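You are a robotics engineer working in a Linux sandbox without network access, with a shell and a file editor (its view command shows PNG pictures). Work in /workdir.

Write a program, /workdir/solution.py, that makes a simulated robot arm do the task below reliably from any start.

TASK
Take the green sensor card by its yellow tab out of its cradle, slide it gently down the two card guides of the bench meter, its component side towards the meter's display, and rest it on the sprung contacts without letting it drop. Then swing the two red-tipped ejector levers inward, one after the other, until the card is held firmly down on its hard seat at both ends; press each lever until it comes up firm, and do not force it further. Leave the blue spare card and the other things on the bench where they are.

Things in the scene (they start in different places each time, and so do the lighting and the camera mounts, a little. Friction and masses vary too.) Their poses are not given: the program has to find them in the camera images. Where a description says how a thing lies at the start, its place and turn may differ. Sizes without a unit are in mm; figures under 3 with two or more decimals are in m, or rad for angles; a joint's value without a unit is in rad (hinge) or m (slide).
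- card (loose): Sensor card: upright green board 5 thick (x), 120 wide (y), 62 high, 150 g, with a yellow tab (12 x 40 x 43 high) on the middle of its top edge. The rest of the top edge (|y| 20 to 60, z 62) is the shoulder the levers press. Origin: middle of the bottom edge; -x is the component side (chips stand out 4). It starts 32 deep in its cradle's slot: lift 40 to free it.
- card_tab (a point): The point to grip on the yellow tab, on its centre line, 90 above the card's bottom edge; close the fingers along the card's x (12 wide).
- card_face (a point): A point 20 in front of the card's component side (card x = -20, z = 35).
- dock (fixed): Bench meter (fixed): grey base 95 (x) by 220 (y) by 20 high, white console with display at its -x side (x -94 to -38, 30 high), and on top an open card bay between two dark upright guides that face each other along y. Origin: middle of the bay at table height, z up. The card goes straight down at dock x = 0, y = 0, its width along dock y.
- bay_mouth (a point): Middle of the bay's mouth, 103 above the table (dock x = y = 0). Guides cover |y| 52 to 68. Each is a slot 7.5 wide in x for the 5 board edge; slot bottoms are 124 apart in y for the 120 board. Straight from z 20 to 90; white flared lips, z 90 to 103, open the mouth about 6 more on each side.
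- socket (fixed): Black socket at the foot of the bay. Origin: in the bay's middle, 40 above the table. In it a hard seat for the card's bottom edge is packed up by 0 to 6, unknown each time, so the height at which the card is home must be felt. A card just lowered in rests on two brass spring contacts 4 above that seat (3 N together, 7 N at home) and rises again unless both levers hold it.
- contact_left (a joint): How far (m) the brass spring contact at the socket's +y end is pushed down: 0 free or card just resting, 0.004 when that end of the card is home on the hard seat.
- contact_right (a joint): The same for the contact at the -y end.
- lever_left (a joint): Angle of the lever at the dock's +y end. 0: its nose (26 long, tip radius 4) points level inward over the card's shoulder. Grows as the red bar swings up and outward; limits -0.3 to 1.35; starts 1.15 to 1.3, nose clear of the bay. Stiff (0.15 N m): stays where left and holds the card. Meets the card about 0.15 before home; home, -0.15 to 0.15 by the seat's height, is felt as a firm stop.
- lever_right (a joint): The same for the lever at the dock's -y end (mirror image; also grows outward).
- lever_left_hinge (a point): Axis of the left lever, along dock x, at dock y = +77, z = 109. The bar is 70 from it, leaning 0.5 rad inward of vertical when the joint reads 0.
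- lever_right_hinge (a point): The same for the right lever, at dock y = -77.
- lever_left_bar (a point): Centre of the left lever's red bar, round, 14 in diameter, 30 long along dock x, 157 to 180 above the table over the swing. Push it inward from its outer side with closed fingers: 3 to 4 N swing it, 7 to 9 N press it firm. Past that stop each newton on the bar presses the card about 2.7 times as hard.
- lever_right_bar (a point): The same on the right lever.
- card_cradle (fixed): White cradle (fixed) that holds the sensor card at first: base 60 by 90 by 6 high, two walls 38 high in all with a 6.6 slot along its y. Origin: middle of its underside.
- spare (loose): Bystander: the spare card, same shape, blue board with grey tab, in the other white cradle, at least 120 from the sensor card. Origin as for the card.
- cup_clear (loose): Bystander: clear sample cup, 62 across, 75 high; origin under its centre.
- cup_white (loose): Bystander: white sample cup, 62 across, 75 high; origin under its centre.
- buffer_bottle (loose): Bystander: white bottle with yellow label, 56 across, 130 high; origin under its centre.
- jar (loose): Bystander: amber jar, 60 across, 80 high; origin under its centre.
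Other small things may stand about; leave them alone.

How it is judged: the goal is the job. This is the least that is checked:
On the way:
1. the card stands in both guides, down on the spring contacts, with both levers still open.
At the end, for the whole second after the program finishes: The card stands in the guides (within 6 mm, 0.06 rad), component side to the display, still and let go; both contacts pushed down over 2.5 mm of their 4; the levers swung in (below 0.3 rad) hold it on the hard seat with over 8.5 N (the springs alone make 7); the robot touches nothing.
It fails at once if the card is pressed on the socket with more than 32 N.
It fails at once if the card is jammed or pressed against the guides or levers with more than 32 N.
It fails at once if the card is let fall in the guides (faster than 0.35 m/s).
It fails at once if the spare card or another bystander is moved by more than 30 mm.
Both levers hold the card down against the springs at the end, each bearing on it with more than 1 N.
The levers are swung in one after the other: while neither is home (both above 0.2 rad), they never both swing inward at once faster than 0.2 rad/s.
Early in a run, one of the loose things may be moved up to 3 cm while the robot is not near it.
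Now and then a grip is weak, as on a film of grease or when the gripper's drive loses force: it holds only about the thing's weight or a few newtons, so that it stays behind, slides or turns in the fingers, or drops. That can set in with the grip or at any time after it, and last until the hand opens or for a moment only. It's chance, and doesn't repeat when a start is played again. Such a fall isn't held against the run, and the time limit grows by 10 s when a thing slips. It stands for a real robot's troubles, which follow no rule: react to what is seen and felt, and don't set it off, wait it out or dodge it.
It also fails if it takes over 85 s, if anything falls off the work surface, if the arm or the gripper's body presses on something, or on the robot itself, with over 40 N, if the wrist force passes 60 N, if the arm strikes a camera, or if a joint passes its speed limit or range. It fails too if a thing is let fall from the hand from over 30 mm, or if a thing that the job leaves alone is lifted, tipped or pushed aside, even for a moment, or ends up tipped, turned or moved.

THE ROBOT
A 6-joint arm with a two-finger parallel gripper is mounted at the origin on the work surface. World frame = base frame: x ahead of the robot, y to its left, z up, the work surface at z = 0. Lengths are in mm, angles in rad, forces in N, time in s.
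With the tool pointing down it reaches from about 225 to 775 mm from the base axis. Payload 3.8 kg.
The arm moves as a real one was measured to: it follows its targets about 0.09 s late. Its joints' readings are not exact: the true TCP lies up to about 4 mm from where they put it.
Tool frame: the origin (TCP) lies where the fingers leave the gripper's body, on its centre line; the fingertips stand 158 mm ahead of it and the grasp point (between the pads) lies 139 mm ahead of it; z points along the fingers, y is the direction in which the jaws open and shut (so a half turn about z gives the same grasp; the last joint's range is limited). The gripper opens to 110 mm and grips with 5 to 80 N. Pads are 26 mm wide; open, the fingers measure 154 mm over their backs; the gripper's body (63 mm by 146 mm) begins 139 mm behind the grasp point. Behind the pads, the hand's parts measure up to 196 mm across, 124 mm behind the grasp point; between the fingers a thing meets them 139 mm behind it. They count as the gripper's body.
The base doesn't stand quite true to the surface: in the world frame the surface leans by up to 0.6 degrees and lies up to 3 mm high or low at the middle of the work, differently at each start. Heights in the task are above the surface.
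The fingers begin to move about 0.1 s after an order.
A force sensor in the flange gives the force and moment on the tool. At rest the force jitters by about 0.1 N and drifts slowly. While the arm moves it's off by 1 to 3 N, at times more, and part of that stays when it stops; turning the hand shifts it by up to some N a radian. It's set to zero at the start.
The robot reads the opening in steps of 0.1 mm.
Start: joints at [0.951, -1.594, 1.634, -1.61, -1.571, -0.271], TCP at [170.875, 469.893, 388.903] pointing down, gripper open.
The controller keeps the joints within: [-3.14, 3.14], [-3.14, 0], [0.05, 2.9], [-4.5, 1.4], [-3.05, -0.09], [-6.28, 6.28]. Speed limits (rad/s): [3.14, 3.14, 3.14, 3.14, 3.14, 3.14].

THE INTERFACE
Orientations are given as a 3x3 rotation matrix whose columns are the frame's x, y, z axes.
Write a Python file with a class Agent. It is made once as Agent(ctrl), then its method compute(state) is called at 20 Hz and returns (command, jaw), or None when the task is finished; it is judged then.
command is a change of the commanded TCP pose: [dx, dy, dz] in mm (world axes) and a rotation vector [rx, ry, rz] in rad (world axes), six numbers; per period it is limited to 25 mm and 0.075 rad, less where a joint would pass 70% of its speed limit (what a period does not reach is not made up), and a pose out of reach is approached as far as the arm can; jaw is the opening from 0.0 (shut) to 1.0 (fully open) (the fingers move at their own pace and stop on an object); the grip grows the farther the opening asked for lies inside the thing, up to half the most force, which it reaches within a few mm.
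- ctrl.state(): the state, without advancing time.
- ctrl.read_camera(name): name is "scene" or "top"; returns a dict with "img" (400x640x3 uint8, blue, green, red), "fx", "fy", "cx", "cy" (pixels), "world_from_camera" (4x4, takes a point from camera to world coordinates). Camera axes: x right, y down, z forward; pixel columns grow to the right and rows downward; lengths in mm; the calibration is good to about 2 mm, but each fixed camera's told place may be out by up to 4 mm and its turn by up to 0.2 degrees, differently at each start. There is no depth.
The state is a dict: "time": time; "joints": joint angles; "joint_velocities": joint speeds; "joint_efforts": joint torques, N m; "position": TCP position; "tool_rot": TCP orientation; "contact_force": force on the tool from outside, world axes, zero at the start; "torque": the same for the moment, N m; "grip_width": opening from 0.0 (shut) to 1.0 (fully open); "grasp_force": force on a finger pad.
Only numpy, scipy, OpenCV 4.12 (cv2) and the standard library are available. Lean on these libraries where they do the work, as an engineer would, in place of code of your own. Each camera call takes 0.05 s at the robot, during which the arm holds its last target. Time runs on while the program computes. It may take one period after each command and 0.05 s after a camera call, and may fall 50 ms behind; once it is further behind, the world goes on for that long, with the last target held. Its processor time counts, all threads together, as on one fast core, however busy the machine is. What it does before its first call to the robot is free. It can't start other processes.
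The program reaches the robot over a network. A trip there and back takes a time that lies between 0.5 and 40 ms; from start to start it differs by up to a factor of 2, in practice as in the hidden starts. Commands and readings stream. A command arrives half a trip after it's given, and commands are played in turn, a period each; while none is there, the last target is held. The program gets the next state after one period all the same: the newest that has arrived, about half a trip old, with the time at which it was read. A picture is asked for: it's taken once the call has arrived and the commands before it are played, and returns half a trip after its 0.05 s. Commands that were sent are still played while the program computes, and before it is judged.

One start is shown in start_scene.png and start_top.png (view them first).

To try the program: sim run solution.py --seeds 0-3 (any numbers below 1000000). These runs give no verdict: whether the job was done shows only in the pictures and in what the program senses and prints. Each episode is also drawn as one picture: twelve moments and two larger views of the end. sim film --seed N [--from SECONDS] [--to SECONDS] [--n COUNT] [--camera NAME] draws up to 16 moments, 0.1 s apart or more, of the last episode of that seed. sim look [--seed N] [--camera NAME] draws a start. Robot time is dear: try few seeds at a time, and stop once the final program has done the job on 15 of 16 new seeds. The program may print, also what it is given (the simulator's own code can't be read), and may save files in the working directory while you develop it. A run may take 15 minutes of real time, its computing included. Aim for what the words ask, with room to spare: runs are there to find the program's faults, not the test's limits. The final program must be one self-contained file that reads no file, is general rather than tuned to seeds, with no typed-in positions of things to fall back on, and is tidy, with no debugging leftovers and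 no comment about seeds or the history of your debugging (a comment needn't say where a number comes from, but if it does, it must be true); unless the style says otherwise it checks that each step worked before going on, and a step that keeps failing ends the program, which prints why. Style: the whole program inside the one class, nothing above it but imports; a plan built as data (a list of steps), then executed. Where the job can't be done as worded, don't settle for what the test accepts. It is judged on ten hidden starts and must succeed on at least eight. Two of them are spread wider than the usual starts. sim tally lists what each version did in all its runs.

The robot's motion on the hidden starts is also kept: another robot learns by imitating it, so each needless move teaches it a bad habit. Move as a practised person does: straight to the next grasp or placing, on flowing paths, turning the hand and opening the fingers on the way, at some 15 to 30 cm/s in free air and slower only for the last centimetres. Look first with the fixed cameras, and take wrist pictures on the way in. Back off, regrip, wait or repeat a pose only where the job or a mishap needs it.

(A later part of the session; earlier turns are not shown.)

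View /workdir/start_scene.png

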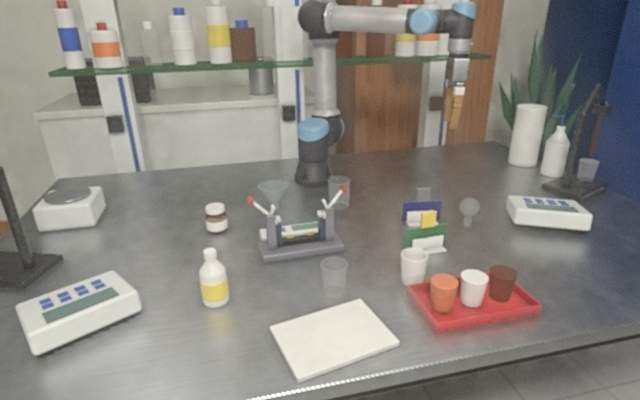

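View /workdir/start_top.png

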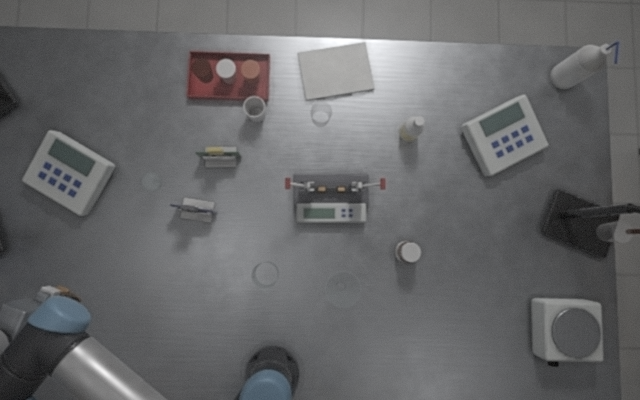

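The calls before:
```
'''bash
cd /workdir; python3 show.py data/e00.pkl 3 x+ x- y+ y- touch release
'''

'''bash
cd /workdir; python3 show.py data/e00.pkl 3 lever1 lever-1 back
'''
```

```text
x+ 33.21 [   0.45    0.00  155.25] [-0.33 -0.37  0.05] F [-1.52 -3.25 -0.98] M [-1.11  0.17  0.01] 9.9 40.0
x+ 33.36 [   0.90    0.00  155.25] [-0.40 -0.37  0.01] F [-1.48 -3.26 -1.26] M [-1.01  0.27  0.04] 9.9 40.0
x+ 33.51 [   1.35    0.00  155.25] [-0.44 -0.33 -0.05] F [-2.13 -2.89 -1.74] M [-0.97  0.28  0.04] 9.9 40.0
x+ 33.66 [   1.80    0.00  155.25] [-0.44 -0.33 -0.04] F [-1.61 -2.51 -2.27] M [-0.96  0.27  0.03] 9.9 40.0
x+ 33.81 [   2.25    0.00  155.25] [-0.45 -0.35 -0.05] F [-1.69 -2.47 -2.31] M [-0.95  0.34  0.04] 9.9 40.0
x+ 33.96 [   2.70    0.00  155.25] [-0.54 -0.31 -0.10] F [-2.73 -2.67 -1.72] M [-0.98  0.72  0.10] 9.9 40.0
x+ 34.11 [   3.15    0.00  155.25] [-0.66 -0.35 -0.14] F [-3.69 -2.70 -1.14] M [-0.99  1.12  0.12] 9.9 40.0
x+ 34.26 [   3.60    0.00  155.25] [-0.77 -0.37 -0.15] F [-4.74 -2.52 -0.59] M [-0.97  1.60  0.12] 10.0 40.0
x+ 34.41 [   4.05    0.00  155.25] [-0.93 -0.35 -0.18] F [-6.17 -2.38 -0.05] M [-0.96  2.07  0.13] 10.0 40.1
x+ 34.56 [   4.05    0.00  155.25] [-0.70 -0.36 -0.22] F [-6.57 -2.09  0.02] M [-0.97  2.33  0.13] 10.2 40.1
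x+ 34.71 [   4.05    0.00  155.25] [-0.72 -0.38 -0.22] F [-6.48 -2.15  0.10] M [-0.96  2.34  0.13] 10.2 40.1
x+ 34.86 [   4.05    0.00  155.25] [-0.72 -0.38 -0.25] F [-6.43 -2.11  0.00] M [-0.97  2.34  0.13] 10.2 40.1
x+ 35.01 [   3.00    0.00  155.25] [ 0.29 -0.41 -0.19] F [-5.57 -2.31 -0.82] M [-1.01  1.95  0.11] 10.2 40.1
x+ 35.16 [   0.30    0.00  155.25] [ 1.59 -0.33 -0.10] F [-1.12 -1.89 -2.36] M [-0.85  0.08  0.02] 9.9 40.0
x+ 35.31 [   0.00    0.00  155.25] [ 0.21 -0.30  0.03] F [-0.55 -2.27 -2.07] M [-0.88 -0.23 -0.05] 9.9 40.0
x+ 35.46 [   0.00    0.00  155.25] [ 0.06 -0.30  0.04] F [-0.01 -2.13 -2.28] M [-0.87 -0.33 -0.03] 9.9 40.0
x- 35.61 [ -0.30  -0.00 155.25] [ 0.36 -0.30  0.06] F [ 0.07 -2.20 -2.05] M [-0.88 -0.40 -0.03] 9.9 40.0
x- 35.76 [ -0.75  -0.00 155.25] [ 0.44 -0.30  0.05] F [ 1.18 -2.66 -2.17] M [-0.91 -0.66  0.00] 9.9 40.0
x- 35.91 [ -1.20  -0.00 155.25] [ 0.54 -0.31  0.09] F [ 2.06 -2.23 -2.43] M [-0.92 -0.92  0.04] 10.0 40.0
x- 36.06 [ -1.65  -0.00 155.25] [ 0.60 -0.32  0.10] F [ 2.80 -2.54 -2.62] M [-0.92 -1.21  0.08] 10.0 40.0
x- 36.21 [ -2.10  -0.00 155.25] [ 0.75 -0.31  0.17] F [ 3.23 -2.62 -3.09] M [-0.94 -1.53  0.12] 10.0 40.0
x- 36.36 [ -2.55  -0.00 155.25] [ 0.86 -0.31  0.22] F [ 4.34 -2.31 -3.84] M [-0.93 -1.99  0.13] 10.2 40.0
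x- 36.51 [ -2.70  -0.00 155.25] [ 0.72 -0.28  0.23] F [ 5.33 -2.25 -4.69] M [-0.97 -2.41  0.11] 10.2 40.1
x- 36.66 [ -2.70  -0.00 155.25] [ 0.67 -0.28  0.23] F [ 5.48 -2.23 -4.43] M [-0.95 -2.45  0.11] 10.2 40.1
x- 36.81 [ -2.70  -0.00 155.25] [ 0.66 -0.28  0.21] F [ 5.61 -2.23 -4.53] M [-0.95 -2.44  0.11] 10.2 40.1
x- 36.96 [ -2.50  -0.00 155.25] [ 0.46 -0.27  0.21] F [ 5.69 -2.33 -4.48] M [-0.95 -2.44  0.11] 10.2 40.1
x- 37.11 [ -0.70  -0.00 155.25] [-0.81 -0.26  0.19] F [ 3.47 -1.83 -2.10] M [-0.72 -1.25  0.13] 10.2 40.0
x- 37.26 [   0.00    0.00  155.25] [-0.32 -0.28  0.01] F [-0.20 -1.79 -1.57] M [-0.82 -0.01  0.07] 9.9 40.0
x- 37.41 [   0.00    0.00  155.25] [-0.09 -0.28 -0.04] F [-0.84 -1.99 -1.16] M [-0.87  0.16  0.06] 9.9 40.0
y+ 37.56 [ -0.00   0.15 155.25] [-0.08 -0.43 -0.04] F [-0.75 -2.07 -1.24] M [-0.86  0.15  0.04] 9.9 40.0
y+ 37.71 [ -0.00   0.60 155.25] [-0.06 -0.75  0.05] F [-1.10 -3.52 -0.90] M [-1.30  0.20  0.06] 9.9 40.0
y+ 37.86 [ -0.00   1.05 155.25] [-0.01 -0.90  0.11] F [-1.15 -4.60 -0.57] M [-1.59  0.16  0.02] 9.9 40.0
y+ 38.01 [ -0.00   1.50 155.25] [ 0.02 -1.01  0.17] F [-1.26 -5.12 -0.21] M [-1.90  0.13  0.01] 9.9 40.0
y+ 38.16 [ -0.00   1.95 155.25] [ 0.03 -1.15  0.22] F [-1.23 -6.07  0.12] M [-2.21  0.12  0.01] 9.9 40.0
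y+ 38.31 [ -0.00   2.25 155.25] [ 0.06 -1.14  0.28] F [-1.18 -7.12  0.42] M [-2.51  0.11  0.02] 9.9 40.0
y+ 38.46 [ -0.00   2.25 155.25] [ 0.06 -1.04  0.29] F [-1.05 -7.47  0.47] M [-2.62  0.15  0.02] 9.9 40.0
y+ 38.61 [ -0.00   2.25 155.25] [ 0.07 -1.03  0.29] F [-1.08 -7.76  0.41] M [-2.62  0.15  0.03] 9.9 40.0
y+ 38.76 [ -0.00   2.25 155.25] [ 0.08 -1.04  0.31] F [-0.93 -7.83  0.46] M [-2.62  0.14  0.02] 9.9 40.0
y+ 38.91 [   0.00    1.12  155.25] [ 0.06 -0.09  0.30] F [-1.36 -6.53 -0.19] M [-2.24  0.10  0.02] 9.9 40.0
y+ 39.06 [   0.00    0.00  155.25] [ 0.00  0.31  0.02] F [ 0.13 -2.33 -1.98] M [-0.93 -0.22  0.03] 9.9 40.0
y+ 39.21 [   0.00    0.00  155.25] [ 0.00 -0.19 -0.04] F [ 0.31 -1.61 -1.74] M [-0.64 -0.21  0.02] 9.9 40.0
y+ 39.36 [   0.00    0.00  155.25] [-0.00 -0.19 -0.03] F [ 0.30 -1.54 -1.87] M [-0.65 -0.21  0.02] 9.9 40.0
y- 39.51 [  0.00  -0.45 155.25] [-0.01  0.12 -0.04] F [ 0.29 -1.22 -1.67] M [-0.56 -0.19  0.02] 9.9 40.0
y- 39.66 [  0.00  -0.90 155.25] [-0.01  0.23 -0.08] F [-0.05 -0.65 -1.33] M [-0.35 -0.19  0.02] 9.9 40.0
y- 39.81 [  0.00  -1.35 155.25] [-0.01  0.26 -0.07] F [-0.56 -0.35 -1.06] M [-0.13 -0.17  0.02] 9.9 40.0
y- 39.96 [  0.00  -1.80 155.25] [ 0.01  0.35 -0.06] F [-0.54 -0.18 -1.05] M [ 0.02 -0.17  0.02] 9.9 40.0
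y- 40.11 [  0.00  -2.25 155.25] [ 0.01  0.35 -0.07] F [ 0.02  0.08 -1.30] M [ 0.05 -0.19  0.02] 9.9 40.0
y- 40.26 [  0.00  -2.70 155.25] [ 0.01  0.38 -0.07] F [-0.23  0.38 -1.60] M [ 0.05 -0.19  0.02] 9.9 40.0
y- 40.41 [  0.00  -3.15 155.25] [ 0.00  0.36 -0.06] F [-0.43  0.12 -1.75] M [ 0.05 -0.20  0.01] 9.9 40.0
y- 40.56 [  0.00  -3.60 155.25] [ 0.00  0.39 -0.09] F [-0.55 -0.43 -1.74] M [ 0.05 -0.21  0.02] 9.9 40.0
y- 40.71 [  0.00  -4.05 155.25] [-0.01  0.37 -0.10] F [-0.82  0.04 -1.92] M [ 0.05 -0.20  0.02] 9.9 40.0
y- 40.86 [  0.00  -4.50 155.25] [ 0.01  0.35 -0.07] F [-0.78  0.54 -1.37] M [ 0.06 -0.21  0.01] 9.9 40.0
y- 41.01 [  0.00  -4.95 155.25] [-0.01  0.39 -0.10] F [-0.60  0.30 -1.88] M [ 0.06 -0.21  0.02] 9.9 40.0
y- 41.16 [  0.00  -5.40 155.25] [ 0.05  0.37 -0.05] F [-0.47 -0.02 -1.77] M [ 0.06 -0.22  0.02] 9.9 40.0
y- 41.31 [  0.00  -5.85 155.25] [ 0.01  0.37 -0.08] F [-0.25  0.49 -1.79] M [ 0.15 -0.19  0.02] 9.9 40.0
y- 41.46 [  0.00  -6.00 155.25] [ 0.01  0.23 -0.09] F [-0.24  1.22 -1.65] M [ 0.43 -0.18  0.01] 9.9 40.0
y- 41.61 [  0.00  -6.00 155.25] [ 0.03  0.19 -0.08] F [-0.25  1.40 -1.87] M [ 0.46 -0.17  0.02] 9.9 40.0
y- 41.76 [  0.00  -6.00 155.25] [ 0.02  0.17 -0.08] F [-0.43  1.39 -1.81] M [ 0.46 -0.17  0.02] 9.9 40.0
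y- 41.91 [  0.00  -5.56 155.25] [ 0.01 -0.24 -0.08] F [-0.28  1.45 -1.93] M [ 0.46 -0.17  0.02] 9.9 40.0
y- 42.06 [ -0.00  -1.56 155.25] [ 0.01 -2.89 -0.09] F [-0.37 -0.89 -2.34] M [-0.11 -0.19  0.03] 9.9 40.0
y- 42.21 [   0.00    0.00  155.25] [ 0.00 -0.90 -0.06] F [-1.03 -2.66 -2.10] M [-0.74 -0.06  0.01] 9.9 40.0
y- 42.36 [   0.00    0.00  155.25] [ 0.01 -0.41  0.07] F [-0.78 -3.61 -1.86] M [-1.14  0.04  0.01] 9.9 40.0
touch 42.51 [   0.00    0.00  154.85] [ 0.00 -0.42  0.48] F [-0.68 -3.70 -1.95] M [-1.12  0.04  0.03] 9.9 40.0
touch 42.66 [   0.00    0.00  153.65] [ 0.04 -0.43  0.94] F [-0.70 -3.09 -1.41] M [-1.13 -0.01 -0.00] 9.9 40.0
touch 42.81 [   0.00    0.00  152.45] [ 0.04 -0.44  0.97] F [-0.18 -3.45 -1.50] M [-1.15 -0.04  0.01] 9.9 40.0
touch 42.96 [   0.00    0.00  151.25] [ 0.03 -0.47  0.93] F [-0.55 -3.04 -1.67] M [-1.17 -0.05 -0.00] 9.9 40.0
touch 43.11 [   0.00    0.00  150.05] [ 0.04 -0.46  0.95] F [-0.27 -3.60 -1.56] M [-1.20 -0.07  0.01] 9.9 40.0
touch 43.26 [   0.00    0.00  148.85] [ 0.06 -0.47  0.95] F [-0.27 -3.23 -0.34] M [-1.23 -0.08  0.01] 9.9 40.0
touch 43.41 [   0.00    0.00  147.65] [ 0.04 -0.47  0.95] F [-0.71 -4.12 -0.63] M [-1.25 -0.10  0.01] 9.9 40.0
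touch 43.56 [   0.00    0.00  146.45] [ 0.05 -0.44  0.97] F [-0.37 -3.45 -0.38] M [-1.26 -0.12  0.01] 9.9 40.0
touch 43.71 [   0.00    0.00  145.25] [ 0.09 -0.48  1.00] F [-0.95 -3.98 -0.81] M [-1.29 -0.13  0.01] 9.9 40.0
touch 43.86 [   0.00    0.00  144.05] [ 0.11 -0.50  1.02] F [-1.13 -3.49 -0.83] M [-1.30 -0.15  0.02] 9.9 40.0
touch 44.01 [   0.00    0.00  142.85] [ 0.11 -0.52  1.01] F [-0.55 -3.46 -0.55] M [-1.33 -0.18  0.02] 9.9 40.0
touch 44.16 [   0.00    0.00  141.65] [ 0.10 -0.53  1.01] F [-0.56 -3.33 -0.58] M [-1.35 -0.20  0.02] 9.9 40.0
touch 44.31 [   0.00    0.00  140.45] [ 0.11 -0.54  1.01] F [ 0.02 -3.52 -0.52] M [-1.38 -0.21  0.03] 9.9 40.0
touch 44.46 [   0.00    0.00  139.25] [ 0.13 -0.54  1.03] F [-0.56 -3.89 -0.17] M [-1.40 -0.22  0.02] 9.9 40.0
touch 44.61 [   0.00    0.00  138.05] [ 0.14 -0.55  1.05] F [-0.59 -3.72 -0.59] M [-1.41 -0.23  0.02] 9.9 40.0
touch 44.76 [   0.00    0.00  136.85] [ 0.14 -0.54  1.03] F [ 0.05 -3.92 -0.60] M [-1.44 -0.24  0.03] 9.9 40.0
touch 44.91 [   0.00    0.00  135.65] [ 0.16 -0.61  1.13] F [-1.26 -3.77  2.30] M [-1.37  0.09  0.02] 9.9 40.0
touch 45.06 [   0.00    0.00  134.45] [ 0.21 -0.65  1.25] F [-1.50 -3.79  3.03] M [-1.35  0.18  0.02] 9.9 40.0
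touch 45.21 [   0.00    0.00  133.25] [ 0.22 -0.66  1.28] F [-1.08 -4.11  3.95] M [-1.34  0.23  0.02] 9.9 40.0
touch 45.36 [   0.00    0.00  132.05] [ 0.26 -0.71  1.39] F [-1.32 -3.55  5.67] M [-1.38  0.33  0.03] 9.9 40.0
touch 45.51 [   0.00    0.00  132.05] [ 0.46 -0.93  0.93] F [-2.40 -3.65 10.43] M [-1.44  0.63  0.04] 9.9 40.0
touch 45.66 [   0.00    0.00  132.05] [ 0.46 -0.93  0.93] F [-2.34 -3.67 10.43] M [-1.41  0.66  0.03] 9.9 40.0
touch 45.81 [   0.00    0.00  132.05] [ 0.49 -0.91  0.94] F [-2.17 -3.59 10.28] M [-1.42  0.65  0.03] 9.9 40.0
release 46.12 [   0.00    0.00  132.05] [ 0.45 -0.90  0.87] F [-2.37 -3.79 10.46] M [-1.41  0.66  0.03] 9.9 40.0
release 46.27 [   0.00    0.00  132.05] [ 0.01 -0.07  0.07] F [-0.39  0.08 -0.69] M [ 0.00 -0.00  0.00] 35.4 0.0
release 46.42 [   0.00    0.00  132.05] [ 0.02  0.01  0.01] F [-0.10  0.12 -0.59] M [-0.00 -0.01 -0.00] 39.8 0.0
release 46.57 [   0.00    0.00  132.05] [-0.00  0.02 -0.00] F [-0.24  0.03 -0.75] M [ 0.00 -0.00 -0.00] 40.0 0.0
release 46.72 [   0.00    0.00  132.05] [ 0.02  0.03 -0.02] F [-0.02  0.07 -0.49] M [-0.00  0.00 -0.00] 40.0 0.0
release 46.87 [   0.00    0.00  133.68] [ 0.01 -0.01 -1.64] F [ 0.00  0.23 -0.74] M [-0.00 -0.01 -0.00] 40.0 0.0
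release 47.02 [   0.00    0.00  153.56] [ -0.26   0.15 -15.21] F [-1.05  0.15 -2.81] M [-0.00 -0.00 -0.01] 40.0 0.0
release 47.17 [   0.00    0.00  183.80] [ -0.04   0.00 -21.61] F [ 1.22 -0.15 -2.39] M [ 0.00 -0.01  0.00] 40.0 0.0
release 47.32 [   0.00    0.00  208.86] [  0.20  -0.07 -16.89] F [-1.67  0.20 -0.88] M [ 0.01  0.01 -0.01] 40.0 0.0
```

```text
lever1 49.42 [   0.00  151.48  171.36] [ 0.02  0.11  0.03] F [ 0.11 -0.31 -0.27] M [-0.05 -0.01 -0.00] 0.4 0.0
lever1 49.58 [   0.00  149.86  171.33] [ 0.01  1.21  0.01] F [ 0.32 -0.46 -0.48] M [-0.04  0.00 -0.00] 0.4 0.0
lever1 49.73 [   0.00  147.11  171.28] [ 0.01  1.98  0.05] F [-0.15 -0.21 -0.62] M [-0.04  0.00  0.00] 0.4 0.0
lever1 49.88 [   0.00  144.20  171.23] [ 0.01  2.04  0.04] F [-0.81 -0.51 -0.69] M [-0.05  0.00  0.00] 0.4 0.0
lever1 50.02 [   0.00  142.10  171.19] [ 0.01  1.40  0.02] F [-0.68  0.29 -0.76] M [-0.06 -0.00 -0.01] 0.4 0.0
lever1 50.17 [ -0.00 140.39 172.26] [ 0.01  1.76 -1.08] F [-0.49  3.31 -0.55] M [ 1.09 -0.03 -0.00] 0.4 1.7
lever1 50.33 [ -0.00 136.60 175.36] [-0.01  3.24 -2.15] F [-1.04  4.63  0.61] M [ 1.38  0.09  0.00] 0.4 2.2
lever1 50.48 [ -0.00 132.64 178.21] [ 0.05  3.42 -1.88] F [-1.95  5.34  3.23] M [ 1.68  0.27  0.01] 0.4 2.8
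lever1 50.62 [ -0.00 128.52 180.81] [ 0.08  3.57 -1.63] F [-0.97  5.80  3.45] M [ 1.66  0.26  0.02] 0.4 2.9
lever1 50.77 [ -0.00 124.26 183.15] [ 0.09  3.62 -1.47] F [-1.09  5.12  2.67] M [ 1.43  0.14  0.01] 0.4 2.6
lever1 50.92 [   0.00  119.88  185.22] [ 0.14  3.61 -1.25] F [-1.23  4.66  2.33] M [ 1.18  0.07  0.01] 0.4 2.3
lever1 51.08 [   0.00  115.38  187.01] [ 0.15  3.63 -1.05] F [-0.33  4.26  3.62] M [ 1.00  0.03  0.01] 0.4 2.1
lever1 51.23 [   0.00  110.80  188.53] [ 0.14  3.66 -0.86] F [-0.74  3.46  1.33] M [ 0.84  0.02  0.01] 0.4 1.9
lever1 51.38 [   0.00  106.15  189.75] [ 0.15  3.66 -0.67] F [-0.63  3.09  1.67] M [ 0.70  0.01  0.00] 0.4 1.8
lever1 51.52 [   0.00  101.44  190.69] [ 0.12  3.64 -0.46] F [-0.54  3.47  1.71] M [ 0.57  0.00 -0.00] 0.4 1.7
lever1 51.67 [ -0.00  96.70 191.33] [ 0.11  3.69 -0.28] F [-1.04  2.00  1.34] M [ 0.44 -0.00 -0.00] 0.4 1.6
lever1 51.83 [ -0.00  91.94 191.68] [ 0.14  3.64 -0.05] F [-0.53  3.03  2.04] M [ 0.35 -0.02  0.00] 0.4 1.5
lever1 51.98 [   0.00   89.72  191.74] [ 0.11  1.39  0.10] F [-0.38  1.47  2.44] M [ 0.13 -0.00 -0.01] 0.4 1.4
lever1 52.12 [ -0.00  88.77 191.75] [ 0.10  0.89  0.13] F [-0.57  2.83  1.77] M [ 0.20 -0.02 -0.00] 0.4 1.4
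lever1 52.27 [   0.00   87.82  191.74] [ 0.12  0.93  0.17] F [-0.16  2.97  1.73] M [ 0.20 -0.03  0.00] 0.4 1.4
lever1 52.42 [   0.00   86.87  191.72] [ 0.10  0.92  0.16] F [-1.19  2.68  1.75] M [ 0.17 -0.02 -0.01] 0.4 1.3
lever1 52.58 [   0.00   85.93  191.70] [ 0.11  0.93  0.18] F [-0.84  3.20  1.94] M [ 0.15 -0.02 -0.02] 0.4 1.3
lever1 52.73 [   0.00   84.98  191.66] [ 0.12  0.88  0.18] F [-0.90  2.11  2.29] M [ 0.13 -0.02 -0.01] 0.4 1.3
lever1 52.88 [   0.00   84.03  191.60] [ 0.10  0.92  0.19] F [-0.70  1.83  1.82] M [ 0.10 -0.01 -0.01] 0.4 1.3
lever1 53.02 [ -0.00  83.09 191.54] [ 0.12  0.88  0.23] F [-0.73  2.13  2.00] M [ 0.08 -0.02 -0.00] 0.4 1.3
lever1 53.17 [   0.00   82.14  191.46] [ 0.11  0.92  0.20] F [-1.21  1.99  2.02] M [ 0.07 -0.02 -0.01] 0.4 1.3
lever1 53.33 [ -0.00  81.20 191.38] [ 0.12  0.90  0.21] F [-0.38  2.80  2.34] M [ 0.06 -0.02 -0.01] 0.4 1.3
lever1 53.48 [   0.00   80.26  191.28] [ 0.12  0.89  0.24] F [-0.57  2.15  1.53] M [ 0.05 -0.03 -0.01] 0.4 1.3
lever1 53.62 [   0.00   79.32  191.17] [ 0.11  0.87  0.23] F [-0.73  1.79  1.84] M [ 0.02 -0.02 -0.00] 0.4 1.3
lever1 53.77 [ -0.00  78.39 191.05] [ 0.11  0.87  0.24] F [-0.16  1.50  1.93] M [-0.01 -0.03 -0.01] 0.4 1.2
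lever1 53.92 [ -0.00  77.45 190.91] [ 0.09  0.86  0.22] F [-0.74  2.30  1.45] M [-0.02 -0.03 -0.02] 0.4 1.2
lever1 54.08 [ -0.00  76.52 190.77] [ 0.09  0.88  0.26] F [-0.68  1.88  2.26] M [-0.04 -0.02 -0.01] 0.4 1.2
lever1 54.23 [   0.00   75.59  190.61] [ 0.09  0.87  0.23] F [-0.46  1.64  2.27] M [-0.06 -0.03 -0.01] 0.4 1.2
lever1 54.38 [   0.00   74.67  190.45] [ 0.09  0.88  0.23] F [ 0.19  1.72  2.73] M [-0.08 -0.04 -0.01] 0.4 1.2
lever1 54.52 [ -0.00  73.74 190.27] [ 0.12  0.88  0.29] F [-0.49  1.63  2.37] M [-0.09 -0.03 -0.01] 0.4 1.2
lever1 54.67 [   0.00   72.82  190.08] [ 0.10  0.85  0.28] F [-0.42  1.94  2.77] M [-0.10 -0.02 -0.02] 0.4 1.2
lever1 54.83 [ -0.00  71.91 189.88] [ 0.10  0.84  0.27] F [-0.53  1.64  2.04] M [-0.12 -0.03 -0.01] 0.4 1.2
lever1 54.98 [   0.00   70.99  189.66] [ 0.11  0.86  0.29] F [-0.58  1.73  2.26] M [-0.09 -0.01 -0.01] 0.4 1.2
lever1 55.12 [ -0.00  70.08 189.44] [ 0.10  0.86  0.30] F [-0.58  2.25  1.92] M [-0.07 -0.02 -0.01] 0.4 1.3
lever1 55.27 [ -0.00  69.17 189.20] [ 0.11  0.86  0.32] F [-0.17  2.10  2.03] M [-0.09 -0.02 -0.01] 0.4 1.3
lever1 55.42 [   0.00   68.27  188.96] [ 0.10  0.84  0.32] F [-0.92  2.18  2.26] M [-0.09 -0.02 -0.02] 0.4 1.3
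lever1 55.58 [ -0.00  67.37 188.70] [ 0.12  0.80  0.37] F [-1.34  1.81  2.15] M [-0.12 -0.02 -0.01] 0.4 1.3
lever1 55.73 [ -0.00  66.47 188.43] [ 0.10  0.86  0.35] F [-1.18  1.75  2.45] M [-0.12 -0.01 -0.01] 0.4 1.3
lever1 55.88 [ -0.00  65.58 188.15] [ 0.12  0.83  0.37] F [-0.59  2.32  2.27] M [-0.12 -0.02 -0.01] 0.4 1.3
lever1 56.02 [ -0.00  64.70 187.86] [ 0.11  0.81  0.37] F [-0.49  1.81  2.87] M [-0.13 -0.02 -0.01] 0.4 1.3
lever1 56.17 [ -0.00  63.81 187.56] [ 0.12  0.83  0.40] F [-0.61  2.17  2.44] M [-0.10 -0.02 -0.01] 0.4 1.3
lever1 56.33 [ -0.00  62.93 187.25] [ 0.10  0.85  0.40] F [-0.51  1.46  2.11] M [-0.03 -0.03 -0.00] 0.4 1.5
lever1 56.48 [   0.00   62.06  186.93] [ 0.11  0.90  0.41] F [-0.06  1.59  1.92] M [-0.01 -0.02 -0.00] 0.4 1.5
lever1 56.62 [   0.00   61.19  186.59] [ 0.12  0.87  0.42] F [-0.21  2.43  2.52] M [-0.00 -0.02 -0.01] 0.4 1.5
lever1 56.77 [   0.00   60.33  186.25] [ 0.12  0.87  0.45] F [ 0.30  2.07  2.91] M [ 0.00 -0.03 -0.02] 0.4 1.6
lever1 56.92 [   0.00   59.47  185.90] [ 0.13  0.88  0.45] F [-0.12  2.16  2.66] M [-0.01 -0.03 -0.00] 0.4 1.6
lever1 57.08 [ -0.00  58.61 185.53] [ 0.13  0.87  0.44] F [-0.38  1.77  3.19] M [ 0.02 -0.02 -0.00] 0.4 1.6
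lever1 57.23 [ -0.00  57.76 185.15] [ 0.13  0.86  0.47] F [-0.02  2.54  3.88] M [ 0.04 -0.03 -0.01] 0.4 1.7
lever1 57.38 [   0.00   56.92  184.77] [ 0.13  0.85  0.48] F [-0.42  2.74  2.69] M [ 0.05 -0.03 -0.02] 0.4 1.7
lever1 57.52 [   0.00   56.08  184.37] [ 0.16  0.94  0.54] F [-0.31  2.96  4.56] M [ 0.43  0.01  0.02] 0.4 2.3
lever1 57.67 [ -0.00  55.25 183.97] [ 0.19  1.07  0.65] F [ 0.01  3.73  6.25] M [ 0.94  0.08  0.05] 0.4 3.1
lever1 57.83 [ -0.00  54.98 183.83] [ 0.22  0.68  0.50] F [-0.94  4.57  7.93] M [ 1.43  0.17  0.09] 0.4 3.9
lever1 57.98 [ -0.00  54.98 183.83] [ 0.23  0.58  0.45] F [-0.42  4.83  8.01] M [ 1.43  0.13  0.08] 0.4 3.9
lever1 58.12 [ -0.00  54.98 183.83] [ 0.23  0.60  0.48] F [-0.57  4.65  8.08] M [ 1.41  0.12  0.08] 0.4 3.9
lever1 58.27 [ -0.00  54.98 183.83] [ 0.24  0.59  0.46] F [-0.54  4.85  8.20] M [ 1.40  0.13  0.08] 0.4 3.9
back 58.58 [ -0.00  55.79 184.19] [ 0.23 -0.13  0.11] F [-0.45  4.34  7.46] M [ 1.24  0.10  0.06] 0.4 3.6
back 58.73 [ -0.00  59.10 185.66] [ 0.10 -2.23 -0.93] F [-0.41  0.03 -0.04] M [-0.82 -0.09 -0.05] 0.4 0.4
back 58.88 [ -0.00  63.10 187.44] [ 0.02 -2.80 -1.25] F [-1.21 -0.13 -0.63] M [-1.07  0.01 -0.01] 0.4 0.0
back 59.03 [   0.00   65.72  188.61] [-0.01 -1.73 -0.75] F [ 0.16 -0.72 -0.35] M [-1.06 -0.00 -0.01] 0.4 0.0
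back 59.18 [ -0.00  65.94 188.71] [ 0.03 -0.14 -0.03] F [ 0.11 -0.20 -0.86] M [-1.05 -0.00 -0.01] 0.4 0.0
back 59.33 [ -0.00  65.94 188.71] [ 0.02  0.01  0.01] F [ 0.13 -0.47 -0.57] M [-1.08 -0.01 -0.01] 0.4 0.0
back 59.48 [ -0.00  65.94 195.53] [-0.06  0.05 -6.35] F [ 0.17 -0.82 -1.50] M [-1.15 -0.02 -0.02] 0.4 0.0
back 59.63 [ -0.00  65.94 213.09] [ -0.08   0.06 -11.87] F [-0.04  0.73  0.05] M [-1.08  0.01 -0.01] 0.4 0.0
lever-1 62.34 [  -0.00 -155.98  166.30] [ 0.03 -0.45  0.02] F [-0.49  0.41 -0.62] M [-0.03 -0.00 -0.00] 0.4 0.0
lever-1 62.49 [  -0.00 -153.87  166.32] [ 0.02 -1.55 -0.02] F [-0.94  0.37 -0.08] M [-0.05  0.01 -0.01] 0.4 0.0
lever-1 62.64 [  -0.00 -150.97  166.35] [ 0.02 -2.07 -0.02] F [-0.95 -0.22  0.03] M [-0.04  0.01 -0.02] 0.4 0.0
lever-1 62.79 [   0.00 -148.22  166.38] [ 0.03 -1.92 -0.03] F [-0.87 -0.56 -0.87] M [-0.03  0.01 -0.01] 0.4 0.0
lever-1 62.94 [  -0.00 -146.59  166.40] [ 0.02 -1.06 -0.01] F [-0.21  0.58 -0.72] M [-0.01  0.00 -0.01] 0.4 0.0
lever-1 63.09 [  -0.00 -144.19  168.74] [-0.05 -2.35 -2.06] F [-1.16 -2.73 -1.31] M [-0.94 -0.05 -0.00] 0.4 1.2
lever-1 63.24 [  -0.00 -140.60  172.08] [-0.06 -2.95 -2.31] F [-0.27 -3.14 -0.59] M [-0.93  0.05  0.01] 0.4 1.4
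lever-1 63.39 [   0.00 -136.82  175.19] [-0.04 -3.14 -2.07] F [-0.72 -3.30  0.03] M [-0.98  0.14  0.03] 0.4 1.6
lever-1 63.54 [   0.00 -132.87  178.05] [ 0.00 -3.33 -1.79] F [-1.28 -3.66 -0.48] M [-1.03  0.25  0.01] 0.4 1.8
lever-1 63.69 [   0.00 -128.76  180.67] [-0.02 -3.49 -1.55] F [-1.87 -3.78  1.02] M [-1.11  0.35  0.00] 0.4 2.0
lever-1 63.84 [   0.00 -124.51  183.02] [-0.03 -3.70 -1.27] F [-1.65 -4.40  1.48] M [-1.19  0.44 -0.01] 0.4 2.2
lever-1 63.99 [  -0.00 -120.13  185.11] [ 0.02 -3.76 -1.03] F [-1.99 -4.06  1.08] M [-1.06  0.33 -0.01] 0.4 2.1
lever-1 64.14 [  -0.00 -115.64  186.92] [ 0.06 -3.79 -0.84] F [ 0.58 -4.43  2.35] M [-0.94  0.22  0.00] 0.4 2.0
lever-1 64.29 [  -0.00 -111.07  188.45] [ 0.09 -3.83 -0.63] F [-0.44 -3.10  0.87] M [-0.80  0.15  0.00] 0.4 1.8
lever-1 64.44 [  -0.00 -106.42  189.69] [ 0.10 -3.79 -0.47] F [-1.20 -3.80  2.07] M [-0.67  0.11 -0.00] 0.4 1.7
lever-1 64.59 [   0.00 -101.71  190.64] [ 0.09 -3.83 -0.25] F [-0.59 -2.85  1.64] M [-0.54  0.07  0.00] 0.4 1.6
lever-1 64.74 [ -0.00 -96.97 191.30] [ 0.08 -3.79 -0.12] F [-1.08 -2.71  1.27] M [-0.42  0.05  0.00] 0.4 1.5
lever-1 64.89 [  0.00 -92.22 191.67] [ 0.10 -3.79  0.11] F [-0.45 -2.81  1.94] M [-0.33  0.04  0.00] 0.4 1.4
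lever-1 65.04 [  0.00 -90.00 191.73] [ 0.11 -1.49  0.31] F [-1.26 -1.83  1.32] M [-0.11  0.05  0.00] 0.4 1.4
lever-1 65.19 [ -0.00 -89.04 191.74] [ 0.11 -1.01  0.36] F [-1.08 -2.64  1.39] M [-0.20  0.05 -0.00] 0.4 1.4
lever-1 65.34 [  0.00 -88.09 191.74] [ 0.11 -1.03  0.35] F [-1.24 -2.74  1.40] M [-0.18  0.04 -0.00] 0.4 1.3
lever-1 65.49 [ -0.00 -87.14 191.73] [ 0.12 -1.04  0.37] F [-1.04 -2.87  0.70] M [-0.16  0.04 -0.00] 0.4 1.3
lever-1 65.64 [  0.00 -86.20 191.70] [ 0.11 -1.05  0.38] F [-0.53 -2.30  1.65] M [-0.15  0.03  0.01] 0.4 1.3
lever-1 65.79 [ -0.00 -85.25 191.67] [ 0.11 -1.04  0.38] F [ 0.13 -2.51  1.06] M [-0.12  0.02  0.02] 0.4 1.3
lever-1 65.94 [ -0.00 -84.30 191.62] [ 0.10 -1.02  0.39] F [ 0.29 -2.29  1.08] M [-0.10  0.01  0.02] 0.4 1.3
lever-1 66.09 [ -0.00 -83.36 191.56] [ 0.10 -1.04  0.38] F [-0.34 -2.55  0.96] M [-0.09  0.02  0.01] 0.4 1.3
lever-1 66.24 [ -0.00 -82.41 191.49] [ 0.11 -1.00  0.38] F [-1.39 -2.04  1.13] M [-0.08  0.03  0.00] 0.4 1.3
lever-1 66.39 [ -0.00 -81.47 191.40] [ 0.11 -1.00  0.38] F [-0.69 -1.60  0.97] M [-0.03  0.02  0.00] 0.4 1.2
lever-1 66.54 [  0.00 -80.53 191.31] [ 0.12 -0.99  0.41] F [-0.37 -1.85  1.62] M [-0.03  0.01  0.01] 0.4 1.2
lever-1 66.69 [  0.00 -79.59 191.20] [ 0.10 -0.97  0.40] F [-1.42 -1.90  1.70] M [-0.02  0.03 -0.00] 0.4 1.2
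lever-1 66.84 [  0.00 -78.65 191.08] [ 0.11 -1.00  0.43] F [-0.99 -2.03  1.28] M [ 0.00  0.01  0.01] 0.4 1.2
lever-1 66.99 [ -0.00 -77.72 190.95] [ 0.09 -0.98  0.41] F [-0.52 -2.11  1.35] M [ 0.03  0.01  0.01] 0.4 1.2
lever-1 67.14 [  0.00 -76.79 190.81] [ 0.13 -1.00  0.49] F [-0.49 -2.38  0.95] M [ 0.03  0.01  0.02] 0.4 1.2
lever-1 67.29 [  0.00 -75.86 190.66] [ 0.10 -0.98  0.42] F [-0.57 -2.45  1.59] M [ 0.05 -0.00  0.02] 0.4 1.2
lever-1 67.44 [ -0.00 -74.93 190.50] [ 0.12 -1.00  0.47] F [-0.49 -2.80  0.76] M [ 0.07 -0.00  0.01] 0.4 1.2
lever-1 67.59 [ -0.00 -74.01 190.32] [ 0.09 -1.01  0.45] F [-0.58 -1.68  0.73] M [ 0.09  0.00  0.01] 0.4 1.2
lever-1 67.74 [ -0.00 -73.08 190.13] [ 0.10 -1.01  0.49] F [-1.00 -2.03  0.58] M [ 0.01  0.02 -0.00] 0.4 1.3
lever-1 67.89 [ -0.00 -72.17 189.93] [ 0.12 -1.03  0.55] F [-1.16 -2.59  1.29] M [-0.09  0.04 -0.01] 0.4 1.5
lever-1 68.04 [ -0.00 -71.25 189.72] [ 0.12 -1.06  0.56] F [-0.99 -2.23  1.78] M [-0.10  0.04  0.00] 0.4 1.5
lever-1 68.19 [  0.00 -70.34 189.50] [ 0.13 -1.08  0.61] F [-0.67 -2.16  2.10] M [-0.11  0.04  0.01] 0.4 1.5
lever-1 68.34 [ -0.00 -69.43 189.27] [ 0.13 -1.05  0.58] F [-0.46 -2.34  2.49] M [-0.10  0.03  0.00] 0.4 1.5
lever-1 68.49 [ -0.00 -68.53 189.03] [ 0.13 -1.03  0.58] F [-0.52 -2.65  2.16] M [-0.09  0.03  0.01] 0.4 1.5
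lever-1 68.64 [ -0.00 -67.63 188.77] [ 0.14 -1.02  0.61] F [-0.93 -2.15  1.64] M [-0.10  0.03  0.01] 0.4 1.6
lever-1 68.79 [  0.00 -66.73 188.51] [ 0.13 -1.05  0.64] F [-0.22 -2.04  2.31] M [-0.11  0.02  0.01] 0.4 1.6
lever-1 68.94 [  0.00 -65.84 188.23] [ 0.15 -1.03  0.66] F [-0.51 -3.36  2.20] M [-0.12  0.03  0.01] 0.4 1.6
lever-1 69.09 [ -0.00 -64.95 187.95] [ 0.15 -1.04  0.66] F [-0.24 -3.41  2.40] M [-0.15  0.03  0.01] 0.4 1.7
lever-1 69.24 [ -0.00 -64.06 187.65] [ 0.16 -1.06  0.71] F [-0.09 -3.89  2.35] M [-0.15  0.02  0.01] 0.4 1.7
lever-1 69.39 [  0.00 -63.18 187.34] [ 0.14 -1.10  0.71] F [-0.04 -2.78  2.21] M [-0.15  0.03  0.01] 0.4 1.7
lever-1 69.54 [  0.00 -62.31 187.02] [ 0.16 -1.07  0.70] F [-0.50 -3.05  2.01] M [-0.13  0.02  0.01] 0.4 1.7
lever-1 69.69 [  0.00 -61.44 186.69] [ 0.18 -1.03  0.74] F [-0.24 -3.03  2.16] M [-0.14  0.02  0.02] 0.4 1.8
lever-1 69.84 [  0.00 -60.57 186.35] [ 0.18 -1.07  0.77] F [-0.62 -3.37  2.37] M [-0.15  0.02  0.02] 0.4 1.8
lever-1 69.99 [ -0.00 -59.71 186.00] [ 0.16 -1.07  0.77] F [-0.49 -2.31  2.37] M [-0.16  0.02  0.01] 0.4 1.8
lever-1 70.14 [  0.00 -58.86 185.64] [ 0.17 -1.07  0.78] F [ 0.05 -2.74  2.37] M [-0.16  0.01  0.01] 0.4 1.8
lever-1 70.29 [ -0.00 -58.01 185.26] [ 0.15 -1.08  0.79] F [ 0.35 -3.13  3.12] M [-0.27  0.01  0.03] 0.4 2.0
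lever-1 70.44 [  0.00 -57.16 184.88] [ 0.20 -1.25  0.97] F [-0.55 -4.50  4.07] M [-0.78  0.08 -0.00] 0.4 2.8
lever-1 70.59 [ -0.00 -56.32 184.49] [ 0.22 -1.42  1.17] F [-0.94 -5.45  4.49] M [-1.31  0.15 -0.02] 0.4 3.6
lever-1 70.74 [ -0.00 -55.77 184.22] [ 0.24 -1.35  1.21] F [-1.27 -6.80  5.82] M [-1.86  0.22 -0.04] 0.4 4.5
lever-1 70.89 [ -0.00 -55.77 184.22] [ 0.25 -1.14  1.13] F [-1.56 -7.34  6.12] M [-2.00  0.24 -0.05] 0.4 4.7
lever-1 71.04 [ -0.00 -55.77 184.22] [ 0.25 -1.15  1.15] F [-1.37 -7.04  6.05] M [-1.97  0.24 -0.05] 0.4 4.7
lever-1 71.19 [ -0.00 -55.77 184.22] [ 0.25 -1.12  1.13] F [-1.13 -7.27  6.18] M [-1.97  0.24 -0.05] 0.4 4.7
back 71.50 [ -0.00 -56.02 184.33] [ 0.25 -0.85  0.99] F [-1.48 -7.23  6.04] M [-1.97  0.24 -0.04] 0.4 4.7
back 71.65 [ -0.00 -59.07 185.67] [ 0.18  1.53 -0.17] F [-0.71 -2.46  2.99] M [-0.28  0.06 -0.01] 0.4 2.1
back 71.80 [ -0.00 -63.45 187.60] [ 0.00  3.08 -1.32] F [-1.62  0.87 -1.52] M [ 1.09  0.01 -0.01] 0.4 0.0
back 71.95 [  0.00 -66.49 188.94] [ 0.03  1.99 -0.87] F [-1.16 -0.13 -0.62] M [ 1.04 -0.00  0.00] 0.4 0.0
back 72.10 [ -0.00 -66.75 189.05] [ 0.05  0.12 -0.01] F [-0.96 -0.34 -0.86] M [ 1.03  0.00  0.00] 0.4 0.0
back 72.25 [ -0.00 -66.75 189.05] [ 0.02 -0.03  0.01] F [-0.85 -0.36 -0.80] M [ 1.05 -0.00  0.00] 0.4 0.0
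back 72.40 [ -0.00 -66.75 195.79] [-0.07  0.02 -6.29] F [-0.82 -0.49 -0.96] M [ 1.10 -0.01  0.00] 0.4 0.0
back 72.55 [ -0.00 -66.75 213.11] [ -0.10   0.05 -11.85] F [ 0.34  0.53 -0.77] M [ 1.08  0.00  0.00] 0.4 0.0
back 72.70 [  0.00 -62.50 219.18] [ 0.17 -3.98 -4.79] F [ 0.05  0.24 -0.86] M [ 0.96 -0.03  0.02] 0.4 0.0
back 72.85 [  0.00 -44.72 236.47] [ -0.12 -12.68 -13.21] F [-1.18 -0.89 -2.70] M [ 0.93 -0.01  0.00] 0.4 0.0
back 73.00 [ -0.00 -22.03 258.56] [  0.07 -15.93 -15.98] F [ 0.53 -1.81 -2.51] M [ 0.62 -0.01  0.01] 0.4 0.0
back 73.15 [ -0.00  -4.25 275.86] [  0.12 -12.23 -11.79] F [-1.54 -1.42 -1.68] M [ 0.29  0.01 -0.01] 0.4 0.0
back 73.30 [   0.00    0.00  280.00] [ 0.20 -2.72 -2.02] F [-0.45 -1.68 -0.17] M [ 0.08  0.01 -0.01] 0.4 0.0
back 73.45 [   0.00    0.00  280.00] [ 0.05 -0.23 -0.01] F [-0.54 -0.90 -1.56] M [-0.00  0.01 -0.00] 0.4 0.0
```

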